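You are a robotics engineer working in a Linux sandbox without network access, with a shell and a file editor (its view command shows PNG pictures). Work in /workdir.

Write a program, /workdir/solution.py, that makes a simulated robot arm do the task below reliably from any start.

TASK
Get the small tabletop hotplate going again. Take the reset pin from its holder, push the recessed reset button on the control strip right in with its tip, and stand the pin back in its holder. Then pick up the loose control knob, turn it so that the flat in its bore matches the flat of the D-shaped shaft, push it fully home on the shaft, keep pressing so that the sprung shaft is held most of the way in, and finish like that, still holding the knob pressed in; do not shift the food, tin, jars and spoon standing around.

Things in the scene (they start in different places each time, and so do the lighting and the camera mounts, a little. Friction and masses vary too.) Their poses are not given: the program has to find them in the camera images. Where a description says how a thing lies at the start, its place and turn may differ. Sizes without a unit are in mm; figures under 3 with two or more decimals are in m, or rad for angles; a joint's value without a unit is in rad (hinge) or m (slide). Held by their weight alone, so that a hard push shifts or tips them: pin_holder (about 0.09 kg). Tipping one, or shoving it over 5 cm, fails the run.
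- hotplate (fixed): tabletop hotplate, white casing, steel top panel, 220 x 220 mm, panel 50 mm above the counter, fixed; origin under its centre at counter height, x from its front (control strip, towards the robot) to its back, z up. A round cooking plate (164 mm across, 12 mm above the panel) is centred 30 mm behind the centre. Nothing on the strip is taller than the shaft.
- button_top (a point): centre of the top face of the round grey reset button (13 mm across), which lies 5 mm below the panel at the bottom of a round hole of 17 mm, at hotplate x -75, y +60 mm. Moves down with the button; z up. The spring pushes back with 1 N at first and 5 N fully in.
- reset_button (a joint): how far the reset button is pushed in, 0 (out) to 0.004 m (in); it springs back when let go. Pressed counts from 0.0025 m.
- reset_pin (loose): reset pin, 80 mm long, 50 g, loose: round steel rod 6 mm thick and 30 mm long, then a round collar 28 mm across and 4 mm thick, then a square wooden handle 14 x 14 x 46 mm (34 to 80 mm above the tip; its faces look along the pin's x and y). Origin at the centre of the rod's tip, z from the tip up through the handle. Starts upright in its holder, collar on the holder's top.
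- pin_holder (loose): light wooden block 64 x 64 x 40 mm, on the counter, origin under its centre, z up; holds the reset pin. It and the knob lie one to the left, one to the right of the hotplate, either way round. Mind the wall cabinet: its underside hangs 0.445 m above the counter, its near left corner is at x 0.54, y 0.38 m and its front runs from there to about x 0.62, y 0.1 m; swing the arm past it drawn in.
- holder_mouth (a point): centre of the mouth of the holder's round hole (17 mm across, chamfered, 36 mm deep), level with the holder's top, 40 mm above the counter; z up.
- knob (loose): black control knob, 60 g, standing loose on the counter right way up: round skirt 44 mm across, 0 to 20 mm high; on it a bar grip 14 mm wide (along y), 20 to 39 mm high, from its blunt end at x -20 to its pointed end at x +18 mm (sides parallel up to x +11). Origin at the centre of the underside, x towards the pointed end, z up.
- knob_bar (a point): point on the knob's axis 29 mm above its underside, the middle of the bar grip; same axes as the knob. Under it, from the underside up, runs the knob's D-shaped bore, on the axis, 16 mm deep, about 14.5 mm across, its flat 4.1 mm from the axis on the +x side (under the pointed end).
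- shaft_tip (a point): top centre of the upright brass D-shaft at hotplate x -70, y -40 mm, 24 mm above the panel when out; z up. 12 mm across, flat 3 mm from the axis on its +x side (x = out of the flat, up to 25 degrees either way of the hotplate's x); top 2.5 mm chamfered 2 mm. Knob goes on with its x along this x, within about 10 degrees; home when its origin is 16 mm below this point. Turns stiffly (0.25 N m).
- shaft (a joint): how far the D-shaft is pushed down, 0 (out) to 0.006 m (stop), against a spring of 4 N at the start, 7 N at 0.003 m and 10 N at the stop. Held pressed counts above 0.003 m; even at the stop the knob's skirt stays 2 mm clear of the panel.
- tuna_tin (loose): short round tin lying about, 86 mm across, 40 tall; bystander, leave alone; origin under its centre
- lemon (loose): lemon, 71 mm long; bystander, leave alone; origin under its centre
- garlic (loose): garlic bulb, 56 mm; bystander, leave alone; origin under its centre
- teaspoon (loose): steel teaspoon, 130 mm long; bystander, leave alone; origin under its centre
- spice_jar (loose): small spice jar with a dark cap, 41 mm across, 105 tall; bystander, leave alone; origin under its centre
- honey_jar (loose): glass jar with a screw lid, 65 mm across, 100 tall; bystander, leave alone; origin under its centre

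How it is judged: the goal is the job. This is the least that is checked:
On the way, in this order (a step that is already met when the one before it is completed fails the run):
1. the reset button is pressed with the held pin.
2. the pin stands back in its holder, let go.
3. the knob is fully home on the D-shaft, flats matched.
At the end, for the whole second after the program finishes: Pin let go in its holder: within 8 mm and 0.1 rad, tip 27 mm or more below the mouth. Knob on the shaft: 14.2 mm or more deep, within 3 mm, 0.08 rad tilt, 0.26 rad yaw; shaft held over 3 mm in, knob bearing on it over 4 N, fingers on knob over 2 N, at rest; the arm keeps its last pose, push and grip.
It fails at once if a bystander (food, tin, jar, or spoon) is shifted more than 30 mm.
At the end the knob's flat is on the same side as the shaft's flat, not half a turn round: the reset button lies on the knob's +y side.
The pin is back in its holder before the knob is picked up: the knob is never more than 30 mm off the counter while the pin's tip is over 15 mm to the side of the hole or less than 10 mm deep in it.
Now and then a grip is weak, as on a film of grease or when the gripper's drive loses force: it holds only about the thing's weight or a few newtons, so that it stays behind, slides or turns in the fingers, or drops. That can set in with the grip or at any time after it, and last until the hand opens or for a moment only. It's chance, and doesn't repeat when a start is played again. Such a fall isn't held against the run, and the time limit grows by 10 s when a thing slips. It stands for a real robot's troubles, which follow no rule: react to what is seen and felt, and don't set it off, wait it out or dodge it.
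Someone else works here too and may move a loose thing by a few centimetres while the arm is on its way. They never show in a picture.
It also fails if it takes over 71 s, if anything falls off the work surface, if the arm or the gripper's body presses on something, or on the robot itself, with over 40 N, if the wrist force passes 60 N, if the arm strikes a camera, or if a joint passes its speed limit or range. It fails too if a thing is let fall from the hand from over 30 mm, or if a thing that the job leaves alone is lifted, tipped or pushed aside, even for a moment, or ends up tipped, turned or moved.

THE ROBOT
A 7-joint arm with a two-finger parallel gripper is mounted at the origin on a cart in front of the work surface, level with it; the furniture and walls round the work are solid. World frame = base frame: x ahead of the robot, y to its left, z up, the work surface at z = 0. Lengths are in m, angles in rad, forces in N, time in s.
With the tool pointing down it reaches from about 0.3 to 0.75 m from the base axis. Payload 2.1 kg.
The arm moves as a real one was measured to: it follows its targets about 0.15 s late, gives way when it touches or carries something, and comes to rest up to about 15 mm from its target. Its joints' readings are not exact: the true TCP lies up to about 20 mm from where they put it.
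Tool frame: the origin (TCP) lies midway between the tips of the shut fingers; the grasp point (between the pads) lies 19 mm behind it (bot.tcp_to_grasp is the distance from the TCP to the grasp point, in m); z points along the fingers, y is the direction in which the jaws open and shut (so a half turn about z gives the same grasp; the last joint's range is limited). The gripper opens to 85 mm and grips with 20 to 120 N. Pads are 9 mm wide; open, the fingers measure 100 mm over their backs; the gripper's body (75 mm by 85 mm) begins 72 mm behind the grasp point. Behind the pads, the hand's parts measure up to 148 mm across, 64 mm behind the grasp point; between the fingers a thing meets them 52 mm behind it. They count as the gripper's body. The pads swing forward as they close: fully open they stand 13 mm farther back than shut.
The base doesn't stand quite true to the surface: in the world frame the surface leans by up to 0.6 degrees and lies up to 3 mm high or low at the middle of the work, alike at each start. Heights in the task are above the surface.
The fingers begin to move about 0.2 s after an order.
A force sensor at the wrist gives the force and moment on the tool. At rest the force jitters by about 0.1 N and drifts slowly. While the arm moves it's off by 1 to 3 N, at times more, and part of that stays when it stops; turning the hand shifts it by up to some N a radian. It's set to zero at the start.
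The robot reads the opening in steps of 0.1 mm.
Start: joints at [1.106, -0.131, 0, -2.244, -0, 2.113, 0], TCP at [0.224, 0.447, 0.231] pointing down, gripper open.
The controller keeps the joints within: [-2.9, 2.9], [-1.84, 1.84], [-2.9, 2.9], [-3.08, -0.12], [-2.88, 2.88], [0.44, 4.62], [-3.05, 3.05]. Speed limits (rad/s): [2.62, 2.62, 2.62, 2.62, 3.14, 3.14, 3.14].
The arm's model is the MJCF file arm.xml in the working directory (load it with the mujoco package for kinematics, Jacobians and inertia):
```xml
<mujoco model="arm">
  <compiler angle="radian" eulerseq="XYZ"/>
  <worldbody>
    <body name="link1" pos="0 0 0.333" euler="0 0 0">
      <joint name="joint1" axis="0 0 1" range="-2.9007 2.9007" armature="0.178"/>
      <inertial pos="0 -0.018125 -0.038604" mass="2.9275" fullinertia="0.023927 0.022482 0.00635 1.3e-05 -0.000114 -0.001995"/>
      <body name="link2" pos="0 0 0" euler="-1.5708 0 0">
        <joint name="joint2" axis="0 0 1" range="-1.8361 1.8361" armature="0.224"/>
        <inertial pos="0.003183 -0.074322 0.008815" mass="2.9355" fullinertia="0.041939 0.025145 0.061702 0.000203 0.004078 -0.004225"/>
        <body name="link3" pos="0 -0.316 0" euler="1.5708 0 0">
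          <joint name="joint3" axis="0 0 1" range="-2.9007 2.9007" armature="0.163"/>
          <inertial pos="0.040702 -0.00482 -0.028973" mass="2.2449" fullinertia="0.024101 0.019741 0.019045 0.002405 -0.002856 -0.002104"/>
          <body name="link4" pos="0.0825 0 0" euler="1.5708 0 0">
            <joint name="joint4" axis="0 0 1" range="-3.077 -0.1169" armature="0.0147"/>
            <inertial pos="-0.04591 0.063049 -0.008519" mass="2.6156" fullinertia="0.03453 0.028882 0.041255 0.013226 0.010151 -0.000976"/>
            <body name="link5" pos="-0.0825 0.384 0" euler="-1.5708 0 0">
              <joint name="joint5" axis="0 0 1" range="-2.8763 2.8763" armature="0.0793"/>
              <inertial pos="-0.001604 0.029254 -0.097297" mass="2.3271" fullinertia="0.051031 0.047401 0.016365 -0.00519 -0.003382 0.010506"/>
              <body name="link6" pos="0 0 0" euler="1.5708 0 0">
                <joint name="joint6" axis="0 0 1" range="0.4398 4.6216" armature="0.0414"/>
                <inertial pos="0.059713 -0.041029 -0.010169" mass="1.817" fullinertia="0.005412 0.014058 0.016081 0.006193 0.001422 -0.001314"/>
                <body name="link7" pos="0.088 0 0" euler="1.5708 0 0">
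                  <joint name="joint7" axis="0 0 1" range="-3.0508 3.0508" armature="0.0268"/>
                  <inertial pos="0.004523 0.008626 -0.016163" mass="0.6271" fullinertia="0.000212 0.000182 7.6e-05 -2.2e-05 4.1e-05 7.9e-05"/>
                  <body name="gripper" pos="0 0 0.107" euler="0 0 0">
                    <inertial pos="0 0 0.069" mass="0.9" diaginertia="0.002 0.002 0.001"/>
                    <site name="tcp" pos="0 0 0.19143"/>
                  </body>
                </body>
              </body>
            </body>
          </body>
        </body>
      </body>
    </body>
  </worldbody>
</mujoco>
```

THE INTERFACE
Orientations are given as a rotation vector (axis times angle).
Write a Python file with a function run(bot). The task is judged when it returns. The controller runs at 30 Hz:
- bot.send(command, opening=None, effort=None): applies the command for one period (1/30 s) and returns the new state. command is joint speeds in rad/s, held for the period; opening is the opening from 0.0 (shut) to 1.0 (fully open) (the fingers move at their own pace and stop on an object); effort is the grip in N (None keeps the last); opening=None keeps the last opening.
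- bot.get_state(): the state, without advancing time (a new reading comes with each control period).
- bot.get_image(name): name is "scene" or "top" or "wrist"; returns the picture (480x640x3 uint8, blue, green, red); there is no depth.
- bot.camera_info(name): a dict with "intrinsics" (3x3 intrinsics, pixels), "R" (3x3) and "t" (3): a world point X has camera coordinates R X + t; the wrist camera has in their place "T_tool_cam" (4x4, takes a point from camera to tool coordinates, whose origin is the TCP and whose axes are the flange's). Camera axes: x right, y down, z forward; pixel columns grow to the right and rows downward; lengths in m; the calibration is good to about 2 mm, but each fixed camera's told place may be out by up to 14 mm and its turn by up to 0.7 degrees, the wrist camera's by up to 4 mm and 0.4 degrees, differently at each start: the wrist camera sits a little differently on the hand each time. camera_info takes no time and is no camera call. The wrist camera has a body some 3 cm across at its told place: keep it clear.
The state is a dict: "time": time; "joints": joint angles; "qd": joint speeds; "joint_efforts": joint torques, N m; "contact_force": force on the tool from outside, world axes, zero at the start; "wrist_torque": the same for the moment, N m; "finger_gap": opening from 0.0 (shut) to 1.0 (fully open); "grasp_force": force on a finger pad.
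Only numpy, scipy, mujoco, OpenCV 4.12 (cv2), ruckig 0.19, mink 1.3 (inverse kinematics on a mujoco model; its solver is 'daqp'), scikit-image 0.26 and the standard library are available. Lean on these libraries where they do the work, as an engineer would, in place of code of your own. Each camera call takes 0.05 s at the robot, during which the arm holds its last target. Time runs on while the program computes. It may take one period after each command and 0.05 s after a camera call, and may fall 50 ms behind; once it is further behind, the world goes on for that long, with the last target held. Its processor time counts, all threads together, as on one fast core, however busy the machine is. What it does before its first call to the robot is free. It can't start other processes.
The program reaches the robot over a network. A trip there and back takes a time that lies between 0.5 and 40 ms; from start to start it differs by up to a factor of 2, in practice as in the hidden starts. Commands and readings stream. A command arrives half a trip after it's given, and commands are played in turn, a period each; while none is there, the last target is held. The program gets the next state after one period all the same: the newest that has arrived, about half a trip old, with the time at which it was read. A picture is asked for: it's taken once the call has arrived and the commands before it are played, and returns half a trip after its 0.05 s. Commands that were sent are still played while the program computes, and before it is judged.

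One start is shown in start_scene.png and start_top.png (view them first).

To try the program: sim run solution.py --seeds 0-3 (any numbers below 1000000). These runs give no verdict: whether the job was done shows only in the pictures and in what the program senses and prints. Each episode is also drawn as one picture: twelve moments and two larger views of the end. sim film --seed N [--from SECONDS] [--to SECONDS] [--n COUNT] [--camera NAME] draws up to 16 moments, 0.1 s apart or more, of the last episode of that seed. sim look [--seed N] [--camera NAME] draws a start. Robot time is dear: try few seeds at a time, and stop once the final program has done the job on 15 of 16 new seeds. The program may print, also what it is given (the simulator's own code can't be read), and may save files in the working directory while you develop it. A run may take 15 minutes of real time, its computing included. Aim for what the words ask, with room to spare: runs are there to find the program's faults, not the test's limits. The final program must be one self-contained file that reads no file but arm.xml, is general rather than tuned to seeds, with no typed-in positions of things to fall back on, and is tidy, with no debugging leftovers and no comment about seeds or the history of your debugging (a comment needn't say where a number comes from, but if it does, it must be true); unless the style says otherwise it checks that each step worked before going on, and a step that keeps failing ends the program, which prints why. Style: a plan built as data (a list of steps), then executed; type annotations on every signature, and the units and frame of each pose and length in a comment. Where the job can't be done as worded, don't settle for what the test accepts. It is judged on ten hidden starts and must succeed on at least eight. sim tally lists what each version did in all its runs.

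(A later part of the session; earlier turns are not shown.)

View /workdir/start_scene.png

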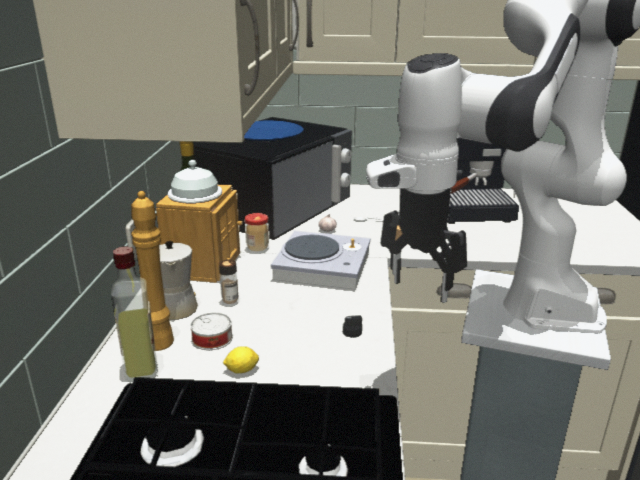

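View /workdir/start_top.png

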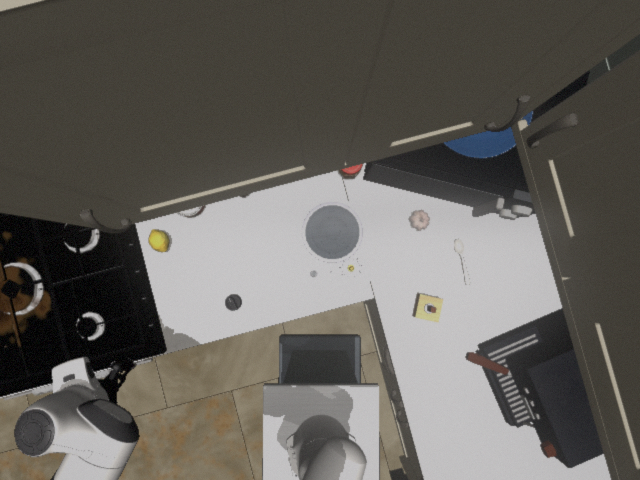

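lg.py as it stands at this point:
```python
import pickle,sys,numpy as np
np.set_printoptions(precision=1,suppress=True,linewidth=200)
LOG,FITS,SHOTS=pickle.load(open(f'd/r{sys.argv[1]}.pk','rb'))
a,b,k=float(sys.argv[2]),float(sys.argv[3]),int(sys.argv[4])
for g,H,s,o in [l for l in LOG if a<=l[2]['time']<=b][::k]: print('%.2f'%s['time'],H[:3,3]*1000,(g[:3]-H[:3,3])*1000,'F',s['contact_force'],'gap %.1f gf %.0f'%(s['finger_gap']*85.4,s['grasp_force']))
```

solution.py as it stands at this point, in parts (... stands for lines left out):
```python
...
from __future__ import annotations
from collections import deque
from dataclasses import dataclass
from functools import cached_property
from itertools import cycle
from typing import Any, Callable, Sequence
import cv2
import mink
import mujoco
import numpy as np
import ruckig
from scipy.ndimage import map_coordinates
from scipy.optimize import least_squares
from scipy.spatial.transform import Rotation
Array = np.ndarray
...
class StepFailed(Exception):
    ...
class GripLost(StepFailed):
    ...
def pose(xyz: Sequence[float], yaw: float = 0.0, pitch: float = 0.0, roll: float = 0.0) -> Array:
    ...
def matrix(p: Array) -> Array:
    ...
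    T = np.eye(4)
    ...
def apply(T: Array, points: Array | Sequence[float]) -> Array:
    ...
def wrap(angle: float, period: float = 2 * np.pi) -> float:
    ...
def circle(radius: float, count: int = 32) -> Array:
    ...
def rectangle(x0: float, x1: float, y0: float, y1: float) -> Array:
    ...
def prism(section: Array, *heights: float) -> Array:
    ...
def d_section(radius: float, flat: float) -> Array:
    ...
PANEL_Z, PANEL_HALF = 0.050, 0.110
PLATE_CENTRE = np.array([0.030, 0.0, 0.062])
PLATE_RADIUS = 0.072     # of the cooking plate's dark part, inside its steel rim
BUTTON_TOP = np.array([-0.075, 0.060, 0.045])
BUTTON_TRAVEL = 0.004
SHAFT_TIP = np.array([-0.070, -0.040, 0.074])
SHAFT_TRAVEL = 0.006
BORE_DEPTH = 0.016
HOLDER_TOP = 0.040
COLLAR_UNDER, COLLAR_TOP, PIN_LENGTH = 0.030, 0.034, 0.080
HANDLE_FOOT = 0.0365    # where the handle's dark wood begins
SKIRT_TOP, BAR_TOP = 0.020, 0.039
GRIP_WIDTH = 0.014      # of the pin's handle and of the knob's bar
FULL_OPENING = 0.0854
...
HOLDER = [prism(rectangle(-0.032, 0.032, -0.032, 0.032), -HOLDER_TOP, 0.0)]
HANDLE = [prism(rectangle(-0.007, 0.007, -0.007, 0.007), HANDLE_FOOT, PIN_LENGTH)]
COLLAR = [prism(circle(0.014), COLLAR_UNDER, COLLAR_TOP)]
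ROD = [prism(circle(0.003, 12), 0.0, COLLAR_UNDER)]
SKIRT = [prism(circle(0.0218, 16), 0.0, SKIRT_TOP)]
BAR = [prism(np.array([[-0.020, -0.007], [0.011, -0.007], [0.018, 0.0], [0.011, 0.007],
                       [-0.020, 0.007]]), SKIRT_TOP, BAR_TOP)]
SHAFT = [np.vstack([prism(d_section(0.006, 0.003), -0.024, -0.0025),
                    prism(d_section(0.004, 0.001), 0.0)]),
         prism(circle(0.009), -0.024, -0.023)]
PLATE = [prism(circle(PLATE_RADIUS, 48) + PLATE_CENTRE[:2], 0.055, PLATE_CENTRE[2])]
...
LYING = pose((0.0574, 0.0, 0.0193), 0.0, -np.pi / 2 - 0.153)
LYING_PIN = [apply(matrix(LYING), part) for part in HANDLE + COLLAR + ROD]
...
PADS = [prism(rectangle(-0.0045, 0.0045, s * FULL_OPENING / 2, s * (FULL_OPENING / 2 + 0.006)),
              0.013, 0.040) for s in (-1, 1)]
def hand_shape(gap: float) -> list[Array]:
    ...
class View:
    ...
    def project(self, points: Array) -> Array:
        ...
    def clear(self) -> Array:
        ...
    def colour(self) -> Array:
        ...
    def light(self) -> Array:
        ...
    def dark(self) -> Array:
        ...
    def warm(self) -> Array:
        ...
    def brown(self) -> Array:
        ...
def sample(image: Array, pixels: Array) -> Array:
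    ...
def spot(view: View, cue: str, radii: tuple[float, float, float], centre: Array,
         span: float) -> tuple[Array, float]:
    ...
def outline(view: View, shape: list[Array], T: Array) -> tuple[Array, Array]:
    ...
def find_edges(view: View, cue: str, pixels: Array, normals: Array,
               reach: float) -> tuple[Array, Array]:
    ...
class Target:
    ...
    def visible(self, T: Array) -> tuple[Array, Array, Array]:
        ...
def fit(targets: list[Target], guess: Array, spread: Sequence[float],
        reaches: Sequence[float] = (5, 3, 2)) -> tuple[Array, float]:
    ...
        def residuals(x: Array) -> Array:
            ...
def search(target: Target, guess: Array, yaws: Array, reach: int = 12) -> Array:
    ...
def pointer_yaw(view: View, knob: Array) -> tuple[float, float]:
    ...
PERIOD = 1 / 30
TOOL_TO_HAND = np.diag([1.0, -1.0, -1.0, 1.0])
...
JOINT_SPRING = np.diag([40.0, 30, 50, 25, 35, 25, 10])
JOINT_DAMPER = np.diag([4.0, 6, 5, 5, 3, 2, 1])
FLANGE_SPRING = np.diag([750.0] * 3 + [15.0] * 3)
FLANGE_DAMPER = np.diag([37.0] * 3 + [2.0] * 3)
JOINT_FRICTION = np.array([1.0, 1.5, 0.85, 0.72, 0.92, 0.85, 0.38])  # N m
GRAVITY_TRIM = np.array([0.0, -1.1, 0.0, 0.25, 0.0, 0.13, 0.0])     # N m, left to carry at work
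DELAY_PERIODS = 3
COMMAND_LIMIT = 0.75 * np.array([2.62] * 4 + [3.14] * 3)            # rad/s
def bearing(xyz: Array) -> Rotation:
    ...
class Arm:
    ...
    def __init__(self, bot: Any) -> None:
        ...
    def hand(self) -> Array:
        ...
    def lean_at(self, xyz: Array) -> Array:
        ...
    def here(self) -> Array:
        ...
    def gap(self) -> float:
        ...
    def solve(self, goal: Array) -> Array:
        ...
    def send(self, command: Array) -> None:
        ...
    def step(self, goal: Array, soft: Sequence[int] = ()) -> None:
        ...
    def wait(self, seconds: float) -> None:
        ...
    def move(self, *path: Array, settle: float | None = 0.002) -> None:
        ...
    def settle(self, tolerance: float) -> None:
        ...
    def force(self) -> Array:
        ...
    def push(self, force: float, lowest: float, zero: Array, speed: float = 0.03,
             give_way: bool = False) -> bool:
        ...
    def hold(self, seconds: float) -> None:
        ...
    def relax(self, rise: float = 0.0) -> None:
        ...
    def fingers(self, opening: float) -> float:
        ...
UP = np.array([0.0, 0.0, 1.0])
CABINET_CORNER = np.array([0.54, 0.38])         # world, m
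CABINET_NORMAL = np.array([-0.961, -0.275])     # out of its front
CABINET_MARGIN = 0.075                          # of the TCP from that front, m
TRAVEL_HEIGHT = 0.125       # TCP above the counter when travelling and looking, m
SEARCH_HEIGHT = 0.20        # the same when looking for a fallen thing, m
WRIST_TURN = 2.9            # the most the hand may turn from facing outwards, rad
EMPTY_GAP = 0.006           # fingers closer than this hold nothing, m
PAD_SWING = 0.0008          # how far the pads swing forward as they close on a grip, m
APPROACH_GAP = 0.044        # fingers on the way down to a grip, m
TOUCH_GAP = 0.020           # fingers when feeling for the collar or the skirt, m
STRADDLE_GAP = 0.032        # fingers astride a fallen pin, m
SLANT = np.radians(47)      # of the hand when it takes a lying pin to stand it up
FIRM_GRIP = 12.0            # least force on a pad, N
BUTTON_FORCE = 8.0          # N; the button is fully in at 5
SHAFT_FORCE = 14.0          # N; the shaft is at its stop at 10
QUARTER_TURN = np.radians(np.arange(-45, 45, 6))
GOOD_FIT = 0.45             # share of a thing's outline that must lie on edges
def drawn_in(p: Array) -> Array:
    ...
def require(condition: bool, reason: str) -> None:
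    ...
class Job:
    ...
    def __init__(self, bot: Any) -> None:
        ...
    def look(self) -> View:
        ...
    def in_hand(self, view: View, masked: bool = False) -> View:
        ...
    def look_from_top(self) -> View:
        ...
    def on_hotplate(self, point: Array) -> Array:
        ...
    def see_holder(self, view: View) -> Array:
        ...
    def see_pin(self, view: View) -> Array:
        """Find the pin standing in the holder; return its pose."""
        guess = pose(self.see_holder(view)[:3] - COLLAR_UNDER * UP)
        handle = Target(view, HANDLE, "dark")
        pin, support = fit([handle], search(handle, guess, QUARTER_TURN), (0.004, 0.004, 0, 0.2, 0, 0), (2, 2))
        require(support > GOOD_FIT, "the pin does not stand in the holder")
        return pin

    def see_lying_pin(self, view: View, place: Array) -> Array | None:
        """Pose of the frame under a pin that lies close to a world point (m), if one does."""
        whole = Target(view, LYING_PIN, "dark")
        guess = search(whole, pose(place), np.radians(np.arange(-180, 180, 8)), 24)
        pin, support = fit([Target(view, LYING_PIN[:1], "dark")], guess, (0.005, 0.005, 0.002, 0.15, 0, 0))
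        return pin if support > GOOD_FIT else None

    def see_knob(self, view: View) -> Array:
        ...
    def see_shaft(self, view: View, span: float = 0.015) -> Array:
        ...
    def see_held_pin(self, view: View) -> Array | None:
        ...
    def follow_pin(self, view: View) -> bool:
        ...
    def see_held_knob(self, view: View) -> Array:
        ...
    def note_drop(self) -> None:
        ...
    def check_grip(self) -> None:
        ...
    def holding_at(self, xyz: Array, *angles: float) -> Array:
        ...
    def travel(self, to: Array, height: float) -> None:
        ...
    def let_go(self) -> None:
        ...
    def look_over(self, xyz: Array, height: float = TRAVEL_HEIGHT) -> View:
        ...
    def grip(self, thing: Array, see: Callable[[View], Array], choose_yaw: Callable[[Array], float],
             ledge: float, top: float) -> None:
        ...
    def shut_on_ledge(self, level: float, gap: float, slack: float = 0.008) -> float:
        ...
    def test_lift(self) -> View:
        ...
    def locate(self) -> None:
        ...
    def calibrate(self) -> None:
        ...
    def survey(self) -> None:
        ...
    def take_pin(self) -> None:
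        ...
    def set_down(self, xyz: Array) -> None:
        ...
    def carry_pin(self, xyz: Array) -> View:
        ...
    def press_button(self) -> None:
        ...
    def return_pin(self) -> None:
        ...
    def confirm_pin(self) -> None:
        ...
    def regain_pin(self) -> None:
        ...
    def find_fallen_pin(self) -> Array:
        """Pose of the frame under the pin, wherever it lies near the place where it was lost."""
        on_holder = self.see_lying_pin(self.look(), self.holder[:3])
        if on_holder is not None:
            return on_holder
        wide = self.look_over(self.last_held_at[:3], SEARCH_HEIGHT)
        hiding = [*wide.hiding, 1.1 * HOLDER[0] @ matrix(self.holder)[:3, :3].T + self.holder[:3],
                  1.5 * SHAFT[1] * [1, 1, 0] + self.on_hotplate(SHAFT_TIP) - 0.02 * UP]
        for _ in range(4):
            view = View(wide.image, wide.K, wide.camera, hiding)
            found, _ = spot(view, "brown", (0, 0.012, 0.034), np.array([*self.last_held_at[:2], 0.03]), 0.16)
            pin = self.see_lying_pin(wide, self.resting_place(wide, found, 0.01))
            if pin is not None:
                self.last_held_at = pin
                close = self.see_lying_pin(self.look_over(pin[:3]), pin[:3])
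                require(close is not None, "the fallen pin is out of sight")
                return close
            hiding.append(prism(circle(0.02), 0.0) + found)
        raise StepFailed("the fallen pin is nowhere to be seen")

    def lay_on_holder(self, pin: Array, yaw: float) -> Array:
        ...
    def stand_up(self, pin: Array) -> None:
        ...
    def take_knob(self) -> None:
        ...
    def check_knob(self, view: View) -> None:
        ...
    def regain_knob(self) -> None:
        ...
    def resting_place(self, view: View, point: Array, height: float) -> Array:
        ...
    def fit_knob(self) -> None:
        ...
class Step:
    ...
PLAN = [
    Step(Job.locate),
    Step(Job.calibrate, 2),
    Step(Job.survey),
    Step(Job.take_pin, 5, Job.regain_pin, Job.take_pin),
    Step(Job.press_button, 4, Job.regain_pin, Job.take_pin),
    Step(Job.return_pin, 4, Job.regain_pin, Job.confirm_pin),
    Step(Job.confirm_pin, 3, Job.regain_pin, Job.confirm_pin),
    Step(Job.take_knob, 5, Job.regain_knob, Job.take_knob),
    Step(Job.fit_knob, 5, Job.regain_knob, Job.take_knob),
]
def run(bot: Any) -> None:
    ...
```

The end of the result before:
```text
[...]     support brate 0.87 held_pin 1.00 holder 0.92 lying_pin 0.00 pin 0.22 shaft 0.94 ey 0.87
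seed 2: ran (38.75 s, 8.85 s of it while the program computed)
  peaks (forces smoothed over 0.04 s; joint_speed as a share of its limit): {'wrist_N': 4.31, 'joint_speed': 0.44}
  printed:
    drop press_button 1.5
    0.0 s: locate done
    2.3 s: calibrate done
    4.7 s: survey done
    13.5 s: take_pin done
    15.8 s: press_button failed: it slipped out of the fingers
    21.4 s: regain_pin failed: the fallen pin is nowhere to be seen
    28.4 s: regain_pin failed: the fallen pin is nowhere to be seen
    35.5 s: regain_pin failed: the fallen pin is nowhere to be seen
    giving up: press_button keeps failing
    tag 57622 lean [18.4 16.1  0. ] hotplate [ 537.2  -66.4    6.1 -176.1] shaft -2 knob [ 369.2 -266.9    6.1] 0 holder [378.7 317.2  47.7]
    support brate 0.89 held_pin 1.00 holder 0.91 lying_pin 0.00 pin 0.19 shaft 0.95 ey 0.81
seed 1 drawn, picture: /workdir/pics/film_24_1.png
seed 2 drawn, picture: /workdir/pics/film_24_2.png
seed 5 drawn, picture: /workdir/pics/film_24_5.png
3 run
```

```bash
cd /workdir; python - <<'E'
import pickle,cv2,numpy as np
T=[]
for tag in ('13625','69566','57622'):
    LOG,FITS,SHOTS=pickle.load(open(f'd/r{tag}.pk','rb')); print([round(s[0],1) for s in SHOTS]); T.append(np.hstack([SHOTS[-2][1],SHOTS[-1][1]]))
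cv2.imwrite('m.png',np.vstack(T))
E
python lg.py 13625 13 21 4
```

View /workdir/m.png

View /workdir/pics/film_24_1.png

```text
[0.0, 2.0, 2.2, 3.4, 4.5, 6.3, 7.4, 9.7, 11.9, 12.8, 14.6, 17.6, 18.8, 20.3, 22.8, 23.1, 25.5, 28.8, 29.1, 31.5]
[0.0, 2.0, 2.3, 3.4, 4.6, 6.6, 7.8, 10.1, 12.4, 13.4, 15.8, 18.2, 20.6, 22.3, 22.6, 25.4, 28.8, 29.1, 31.8, 35.2, 35.5, 38.3]
[0.0, 2.3, 2.6, 3.7, 4.7, 7.0, 8.1, 10.3, 12.6, 13.5, 15.8, 18.0, 18.3, 21.4, 25.1, 25.4, 28.4, 32.2, 32.5, 35.5]
13.02 [443.6 230.   71.3] [0.1 0.6 3.3] F [-5.1  0.3 -0.5] gap 12.7 gf 58
13.15 [444.1 230.5  76.8] [-0.4  0.  11.2] F [-4.8  1.  -1.2] gap 12.7 gf 58
13.28 [444.3 231.2  95.2] [-0.5 -0.7 12.9] F [-3.9  1.5 -0.9] gap 12.7 gf 58
13.42 [443.8 230.9 118.1] [-0.1 -0.4  7.2] F [-4.9  0.1 -0.1] gap 12.7 gf 58
13.55 [442.8 230.  132.2] [ 1.6 -0.2 -0.2] F [-4.7  0.9  1.1] gap 12.7 gf 58
13.68 [443.7 228.1 133.1] [ 7.1 -6.  -0.7] F [-5.5  1.2 -0.3] gap 12.7 gf 58
13.82 [452.8 215.8 131.5] [  7.1 -15.9   0.9] F [-3.9  1.2 -1.6] gap 12.7 gf 58
13.95 [464.5 187.6 131.8] [  4.5 -19.    0.6] F [-5.2  1.8 -0.5] gap 12.7 gf 58
14.08 [473.9 153.7 132.1] [  4.2 -16.1   0.3] F [-3.5 -0.2  0.2] gap 17.1 gf 0
14.22 [482.  125.8 132.6] [ 5.2 -9.3 -0.1] F [-4.9 -1.   0.7] gap 17.1 gf 0
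14.35 [490.3 111.2 132.9] [ 2.8 -1.8 -0.5] F [-4.4 -0.7  0. ] gap 8.7 gf 58
14.48 [494.1 109.1 132.5] [-0.5 -0.2 -0.1] F [-4.8  0.7 -0.2] gap 8.7 gf 58
14.68 [493.9 109.2 132.5] [-0.3 -0.3 -0.1] F [-4.6  0.8  0.1] gap 8.7 gf 58
14.81 [493.8 109.1 132.4] [-0.2 -0.2 -3.1] F [-4.5  0.5  1. ] gap 8.7 gf 58
14.94 [496.1 109.4 130.9] [ -2.2  -0.1 -12.7] F [-4.6 -2.5 12. ] gap 8.7 gf 60
15.07 [502.4 108.6 127.9] [ -8.2   1.  -22.1] F [-1.8 -3.3 17.9] gap 8.6 gf 60
15.21 [504.6 109.7 119.4] [-10.2   0.1 -18.7] F [-2.3 -0.7  8.1] gap 7.8 gf 60
15.34 [493.1 110.6 102.3] [ 1.3 -0.8 -1.8] F [-6.3 -0.3  0. ] gap 7.2 gf 58
15.47 [492.7 111.1  97.1] [ 1.7 -1.3  3.4] F [-5.8  0.2  2.6] gap 7.2 gf 59
15.61 [495.  111.3 100.7] [-0.7 -1.5 -0.3] F [-6.1  0.5  0.8] gap 7.1 gf 59
15.74 [493.5 110.6 101.4] [ 0.9 -0.9 -0.9] F [-6.2  1.1  1.3] gap 7.1 gf 60
15.88 [493.1 110.  100.6] [ 1.3 -0.3 -0.2] F [-6.3  0.6  1.6] gap 7.1 gf 60
16.01 [493.2 110.1 100.6] [ 1.2 -0.4 -0.2] F [-6.5  0.5  1.5] gap 7.1 gf 60
16.14 [493.4 110.1 100.4] [ 1.  -0.4 -3.3] F [-6.5  0.2  2.2] gap 7.1 gf 60
16.27 [495.3 109.5  98.8] [-0.9  0.2 -5. ] F [-5.1  0.4  4.5] gap 7.1 gf 60
16.41 [497.2 109.1  97.1] [-2.9  0.7 -6.7] F [-4.  -1.5  6.3] gap 7.1 gf 61
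16.54 [498.4 109.4  95.5] [-4.1  0.3 -8.4] F [-3.9 -0.5  6.9] gap 7.1 gf 60
16.68 [498.7 109.6  92.9] [-4.3  0.1 -8.9] F [-3.8 -0.3  6.3] gap 7.1 gf 59
16.81 [497.8 109.8  88.6] [-3.4 -0.1 -8. ] F [-3.9  0.2  4.7] gap 6.9 gf 59
16.94 [496.7 109.8  83.9] [-2.3 -0.  -6.6] F [-3.6  0.2  4.7] gap 6.8 gf 59
17.07 [496.1 109.7  80. ] [-1.7  0.  -6.1] F [-4.2  0.2  3.5] gap 6.8 gf 59
17.21 [494.7 109.5  76.4] [-0.4  0.3 -5.8] F [-5.   0.5  3. ] gap 6.8 gf 59
17.34 [491.9 108.9  71.7] [ 2.5  0.8 -2.8] F [-5.3 -0.   1. ] gap 6.6 gf 58
17.48 [491.8 109.   68.6] [2.6 0.7 0.3] F [-5.8  0.6  2.5] gap 6.5 gf 58
17.67 [491.7 109.2  68.4] [-0.  0. -0.] F [-7.7  0.2  4.7] gap 6.5 gf 61
17.80 [491.  109.   68.6] [0.7 0.2 1.4] F [-5.7 -0.1  2.5] gap 6.5 gf 61
17.93 [489.3 108.9  72.7] [2.4 0.3 7.9] F [-7.4  1.4  0.1] gap 6.5 gf 59
18.07 [485.8 109.3  86.4] [ 5.9 -0.1 14. ] F [-6.2  1.6 -0.6] gap 6.5 gf 61
18.20 [491.2 110.1 110.2] [ 0.5 -0.9 10. ] F [-3.8  0.5  0.5] gap 6.5 gf 62
18.33 [492.7 110.  128.8] [-1.  -0.8  2.1] F [-3.8  0.8  1. ] gap 6.5 gf 61
18.47 [491.3 109.7 132.8] [ 2.3 -0.2 -0.3] F [-5.4  0.2  0. ] gap 6.5 gf 61
18.60 [493.1 110.  131. ] [ 1.3 -0.2  1.4] F [-4.5  0.4 -0.8] gap 6.5 gf 61
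18.73 [494.7 110.3 131.5] [-0.4 -0.6  1. ] F [-4.6 -0.1 -0.4] gap 6.5 gf 61
18.93 [494.5 110.3 132.1] [-0.2 -0.5 -0.4] F [-4.4  0.2 -0.2] gap 6.5 gf 61
19.06 [493.7 110.1 130.5] [ 0.7 -0.3 -6.4] F [-4.9  0.1  0.2] gap 6.5 gf 61
19.19 [493.3 109.8 118.6] [  1.2  -0.1 -12.5] F [-5.2  0.   0.5] gap 6.5 gf 61
19.32 [493.4 109.7  96.8] [  1.   -0.  -10.5] F [-4.  -1.1  3.2] gap 6.5 gf 61
19.46 [496.9 110.2  80.6] [-2.5 -0.6 -6.7] F [-3.3 -0.6  2.5] gap 6.2 gf 59
19.59 [496.5 110.1  73.7] [-2.  -0.5 -2.2] F [-4.4  0.   2. ] gap 6.1 gf 59
19.73 [495.5 109.7  72.9] [-1.  -0.1 -1.4] F [-4.8  0.7  0.2] gap 0.7 gf 0
19.86 [493.6 109.3  71.1] [0.8 0.3 0.3] F [-4.7 -0.  -0.4] gap 0.0 gf 0
19.99 [493.8 109.3  70.9] [0.7 0.3 0.6] F [-4.7  0.2 -0.1] gap 0.0 gf 0
20.12 [494.5 109.5  71.4] [-0.1  0.1  0.1] F [-4.8  0.6  0.1] gap 0.0 gf 0
20.26 [494.6 109.5  71.4] [-0.2  0.1  0. ] F [-4.8  0.5 -0.1] gap 0.0 gf 0
20.46 [494.6 109.5  71.4] [-0.  0. -0.] F [-4.6  0.5 -0.2] gap 0.0 gf 0
20.59 [494.6 109.5  71.4] [-0.  0. -0.] F [-4.6  0.4 -0. ] gap 2.4 gf 0
20.73 [494.6 109.5  71.4] [0. 0. 0.] F [-4.8  0.3  0. ] gap 22.1 gf 0
20.86 [494.6 109.5  71.4] [-0.  0. -0.] F [-4.8  0.2 -0.1] gap 42.2 gf 0
20.99 [494.6 109.5  71.4] [-0.  0.  0.] F [-4.6  0.3 -0.2] gap 44.0 gf 0
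```

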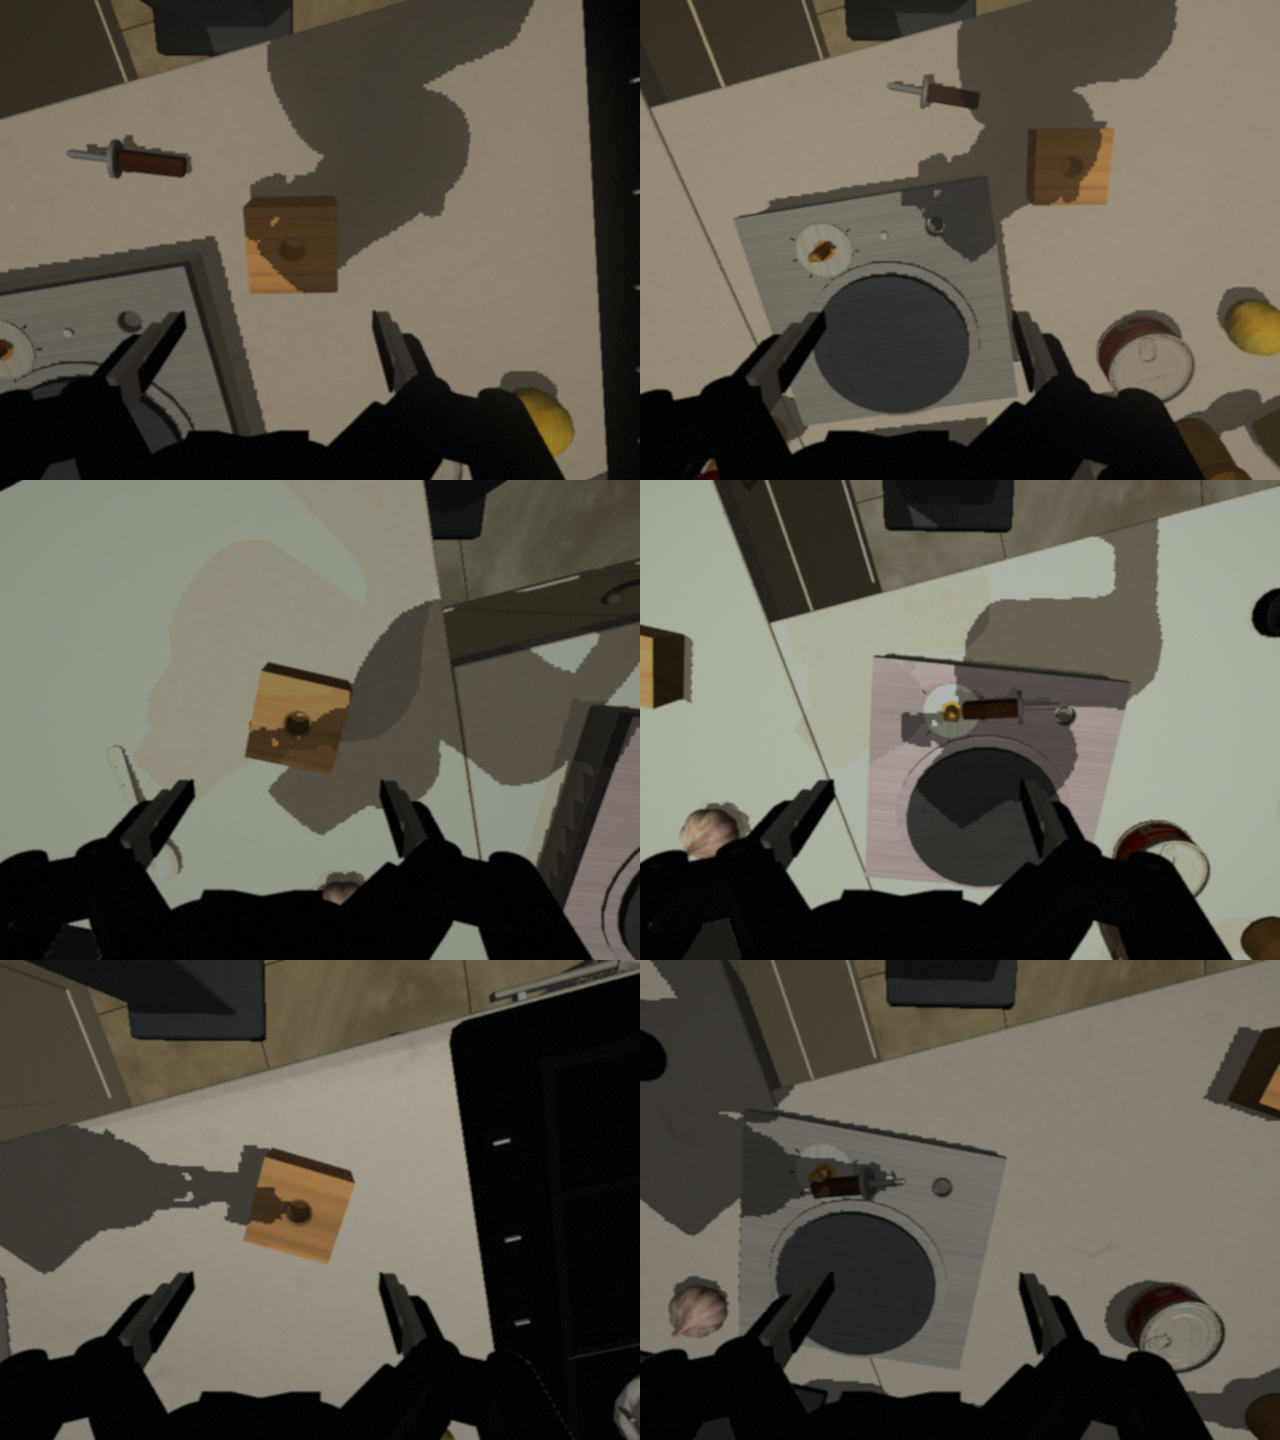

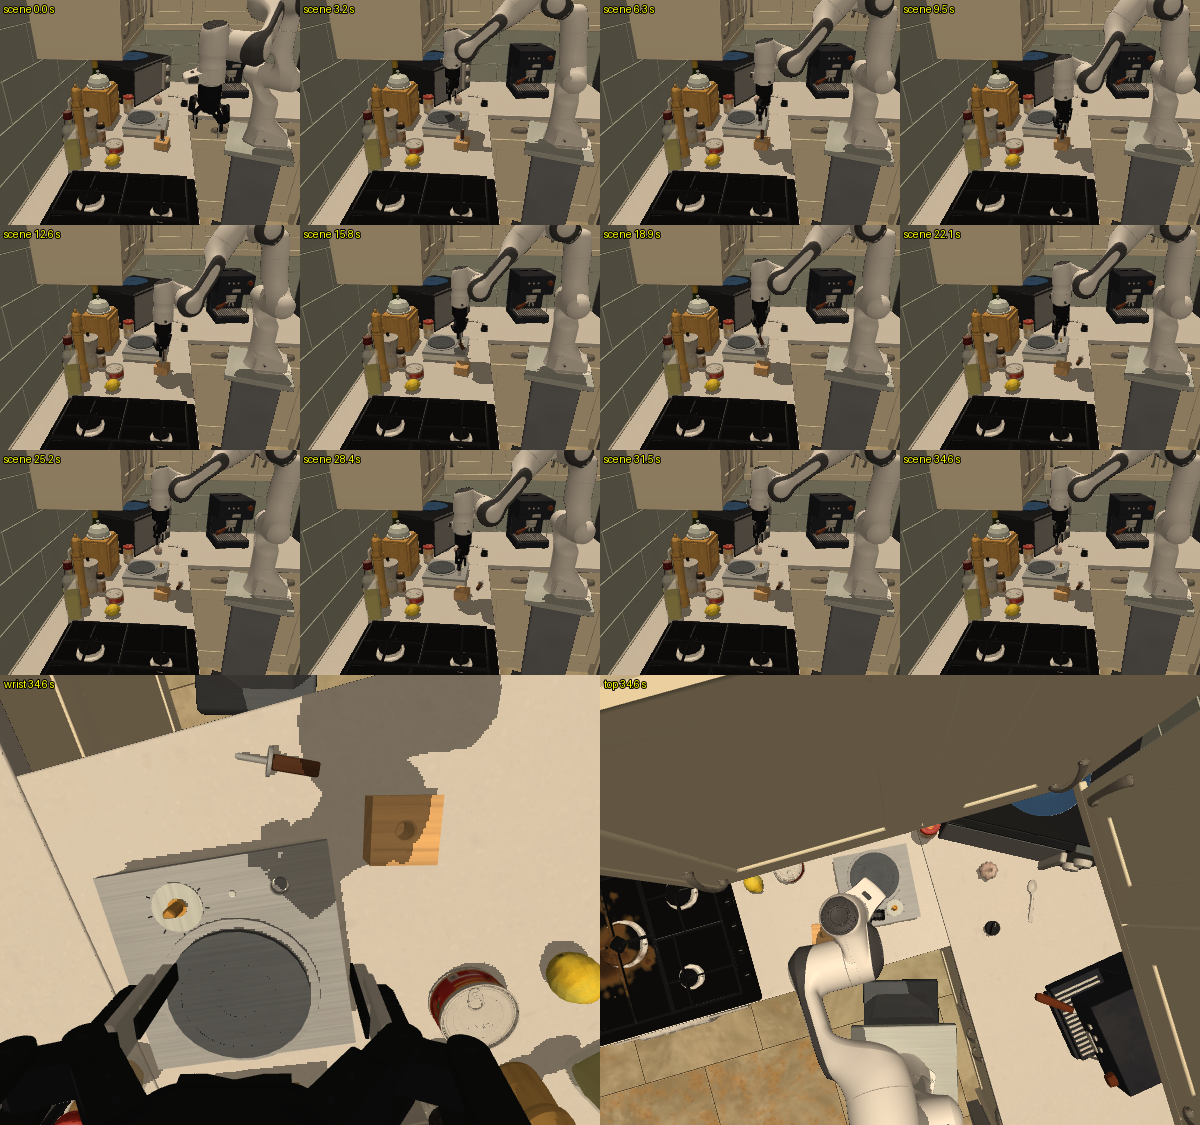

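```bash
cd /workdir; cat > vt11.py <<'E'
import pickle,sys,time
from solution import *
exec(open('vlib.py').read())
for tag in ('13625','69566','57622'):
    LOG,FITS,SHOTS=pickle.load(open(f'd/r{tag}.pk','rb'))
    for who,t,ts,p,s in [f for f in FITS if f[0]=='see_lying_pin'][1:5]:
        v=View(*ts[0][:4]); print(tag,p*1000,s); 
        draw(v,[(LYING_PIN,p)],tag)
    tiles.append(cv2.resize(cv2.cvtColor((v.brown*600).astype(np.uint8),cv2.COLOR_GRAY2BGR),(320,320)))
save()
E
python vt11.py
```

View /workdir/m.png

```text
13625 [  491.9   126.8    86.4 -2316.3     0.      0. ] 0.36075949367088606
13625 [  491.9   126.8    86.4 -2316.3     0.      0. ] 0.36075949367088606
13625 [  491.9   126.8    86.4 -2316.3     0.      0. ] 0.36075949367088606
13625 [  491.9   126.8    86.4 -2316.3     0.      0. ] 0.36075949367088606
69566 [ 430.6  -58.3    6.7 1652.5    0.     0. ] 0.17692307692307693
69566 [ 430.6  -58.3    6.7 1652.5    0.     0. ] 0.17692307692307693
69566 [ 430.6  -58.3    6.7 1652.5    0.     0. ] 0.17692307692307693
69566 [ 430.6  -58.3    6.7 1652.5    0.     0. ] 0.17692307692307693
57622 [  464.7   -35.8    55.8 -1586.1     0.      0. ] 0.19727891156462585
57622 [  464.7   -35.8    55.8 -1586.1     0.      0. ] 0.19727891156462585
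57622 [  464.7   -35.8    55.8 -1586.1     0.      0. ] 0.19727891156462585
57622 [  464.7   -35.8    55.8 -1586.1     0.      0. ] 0.19727891156462585
```

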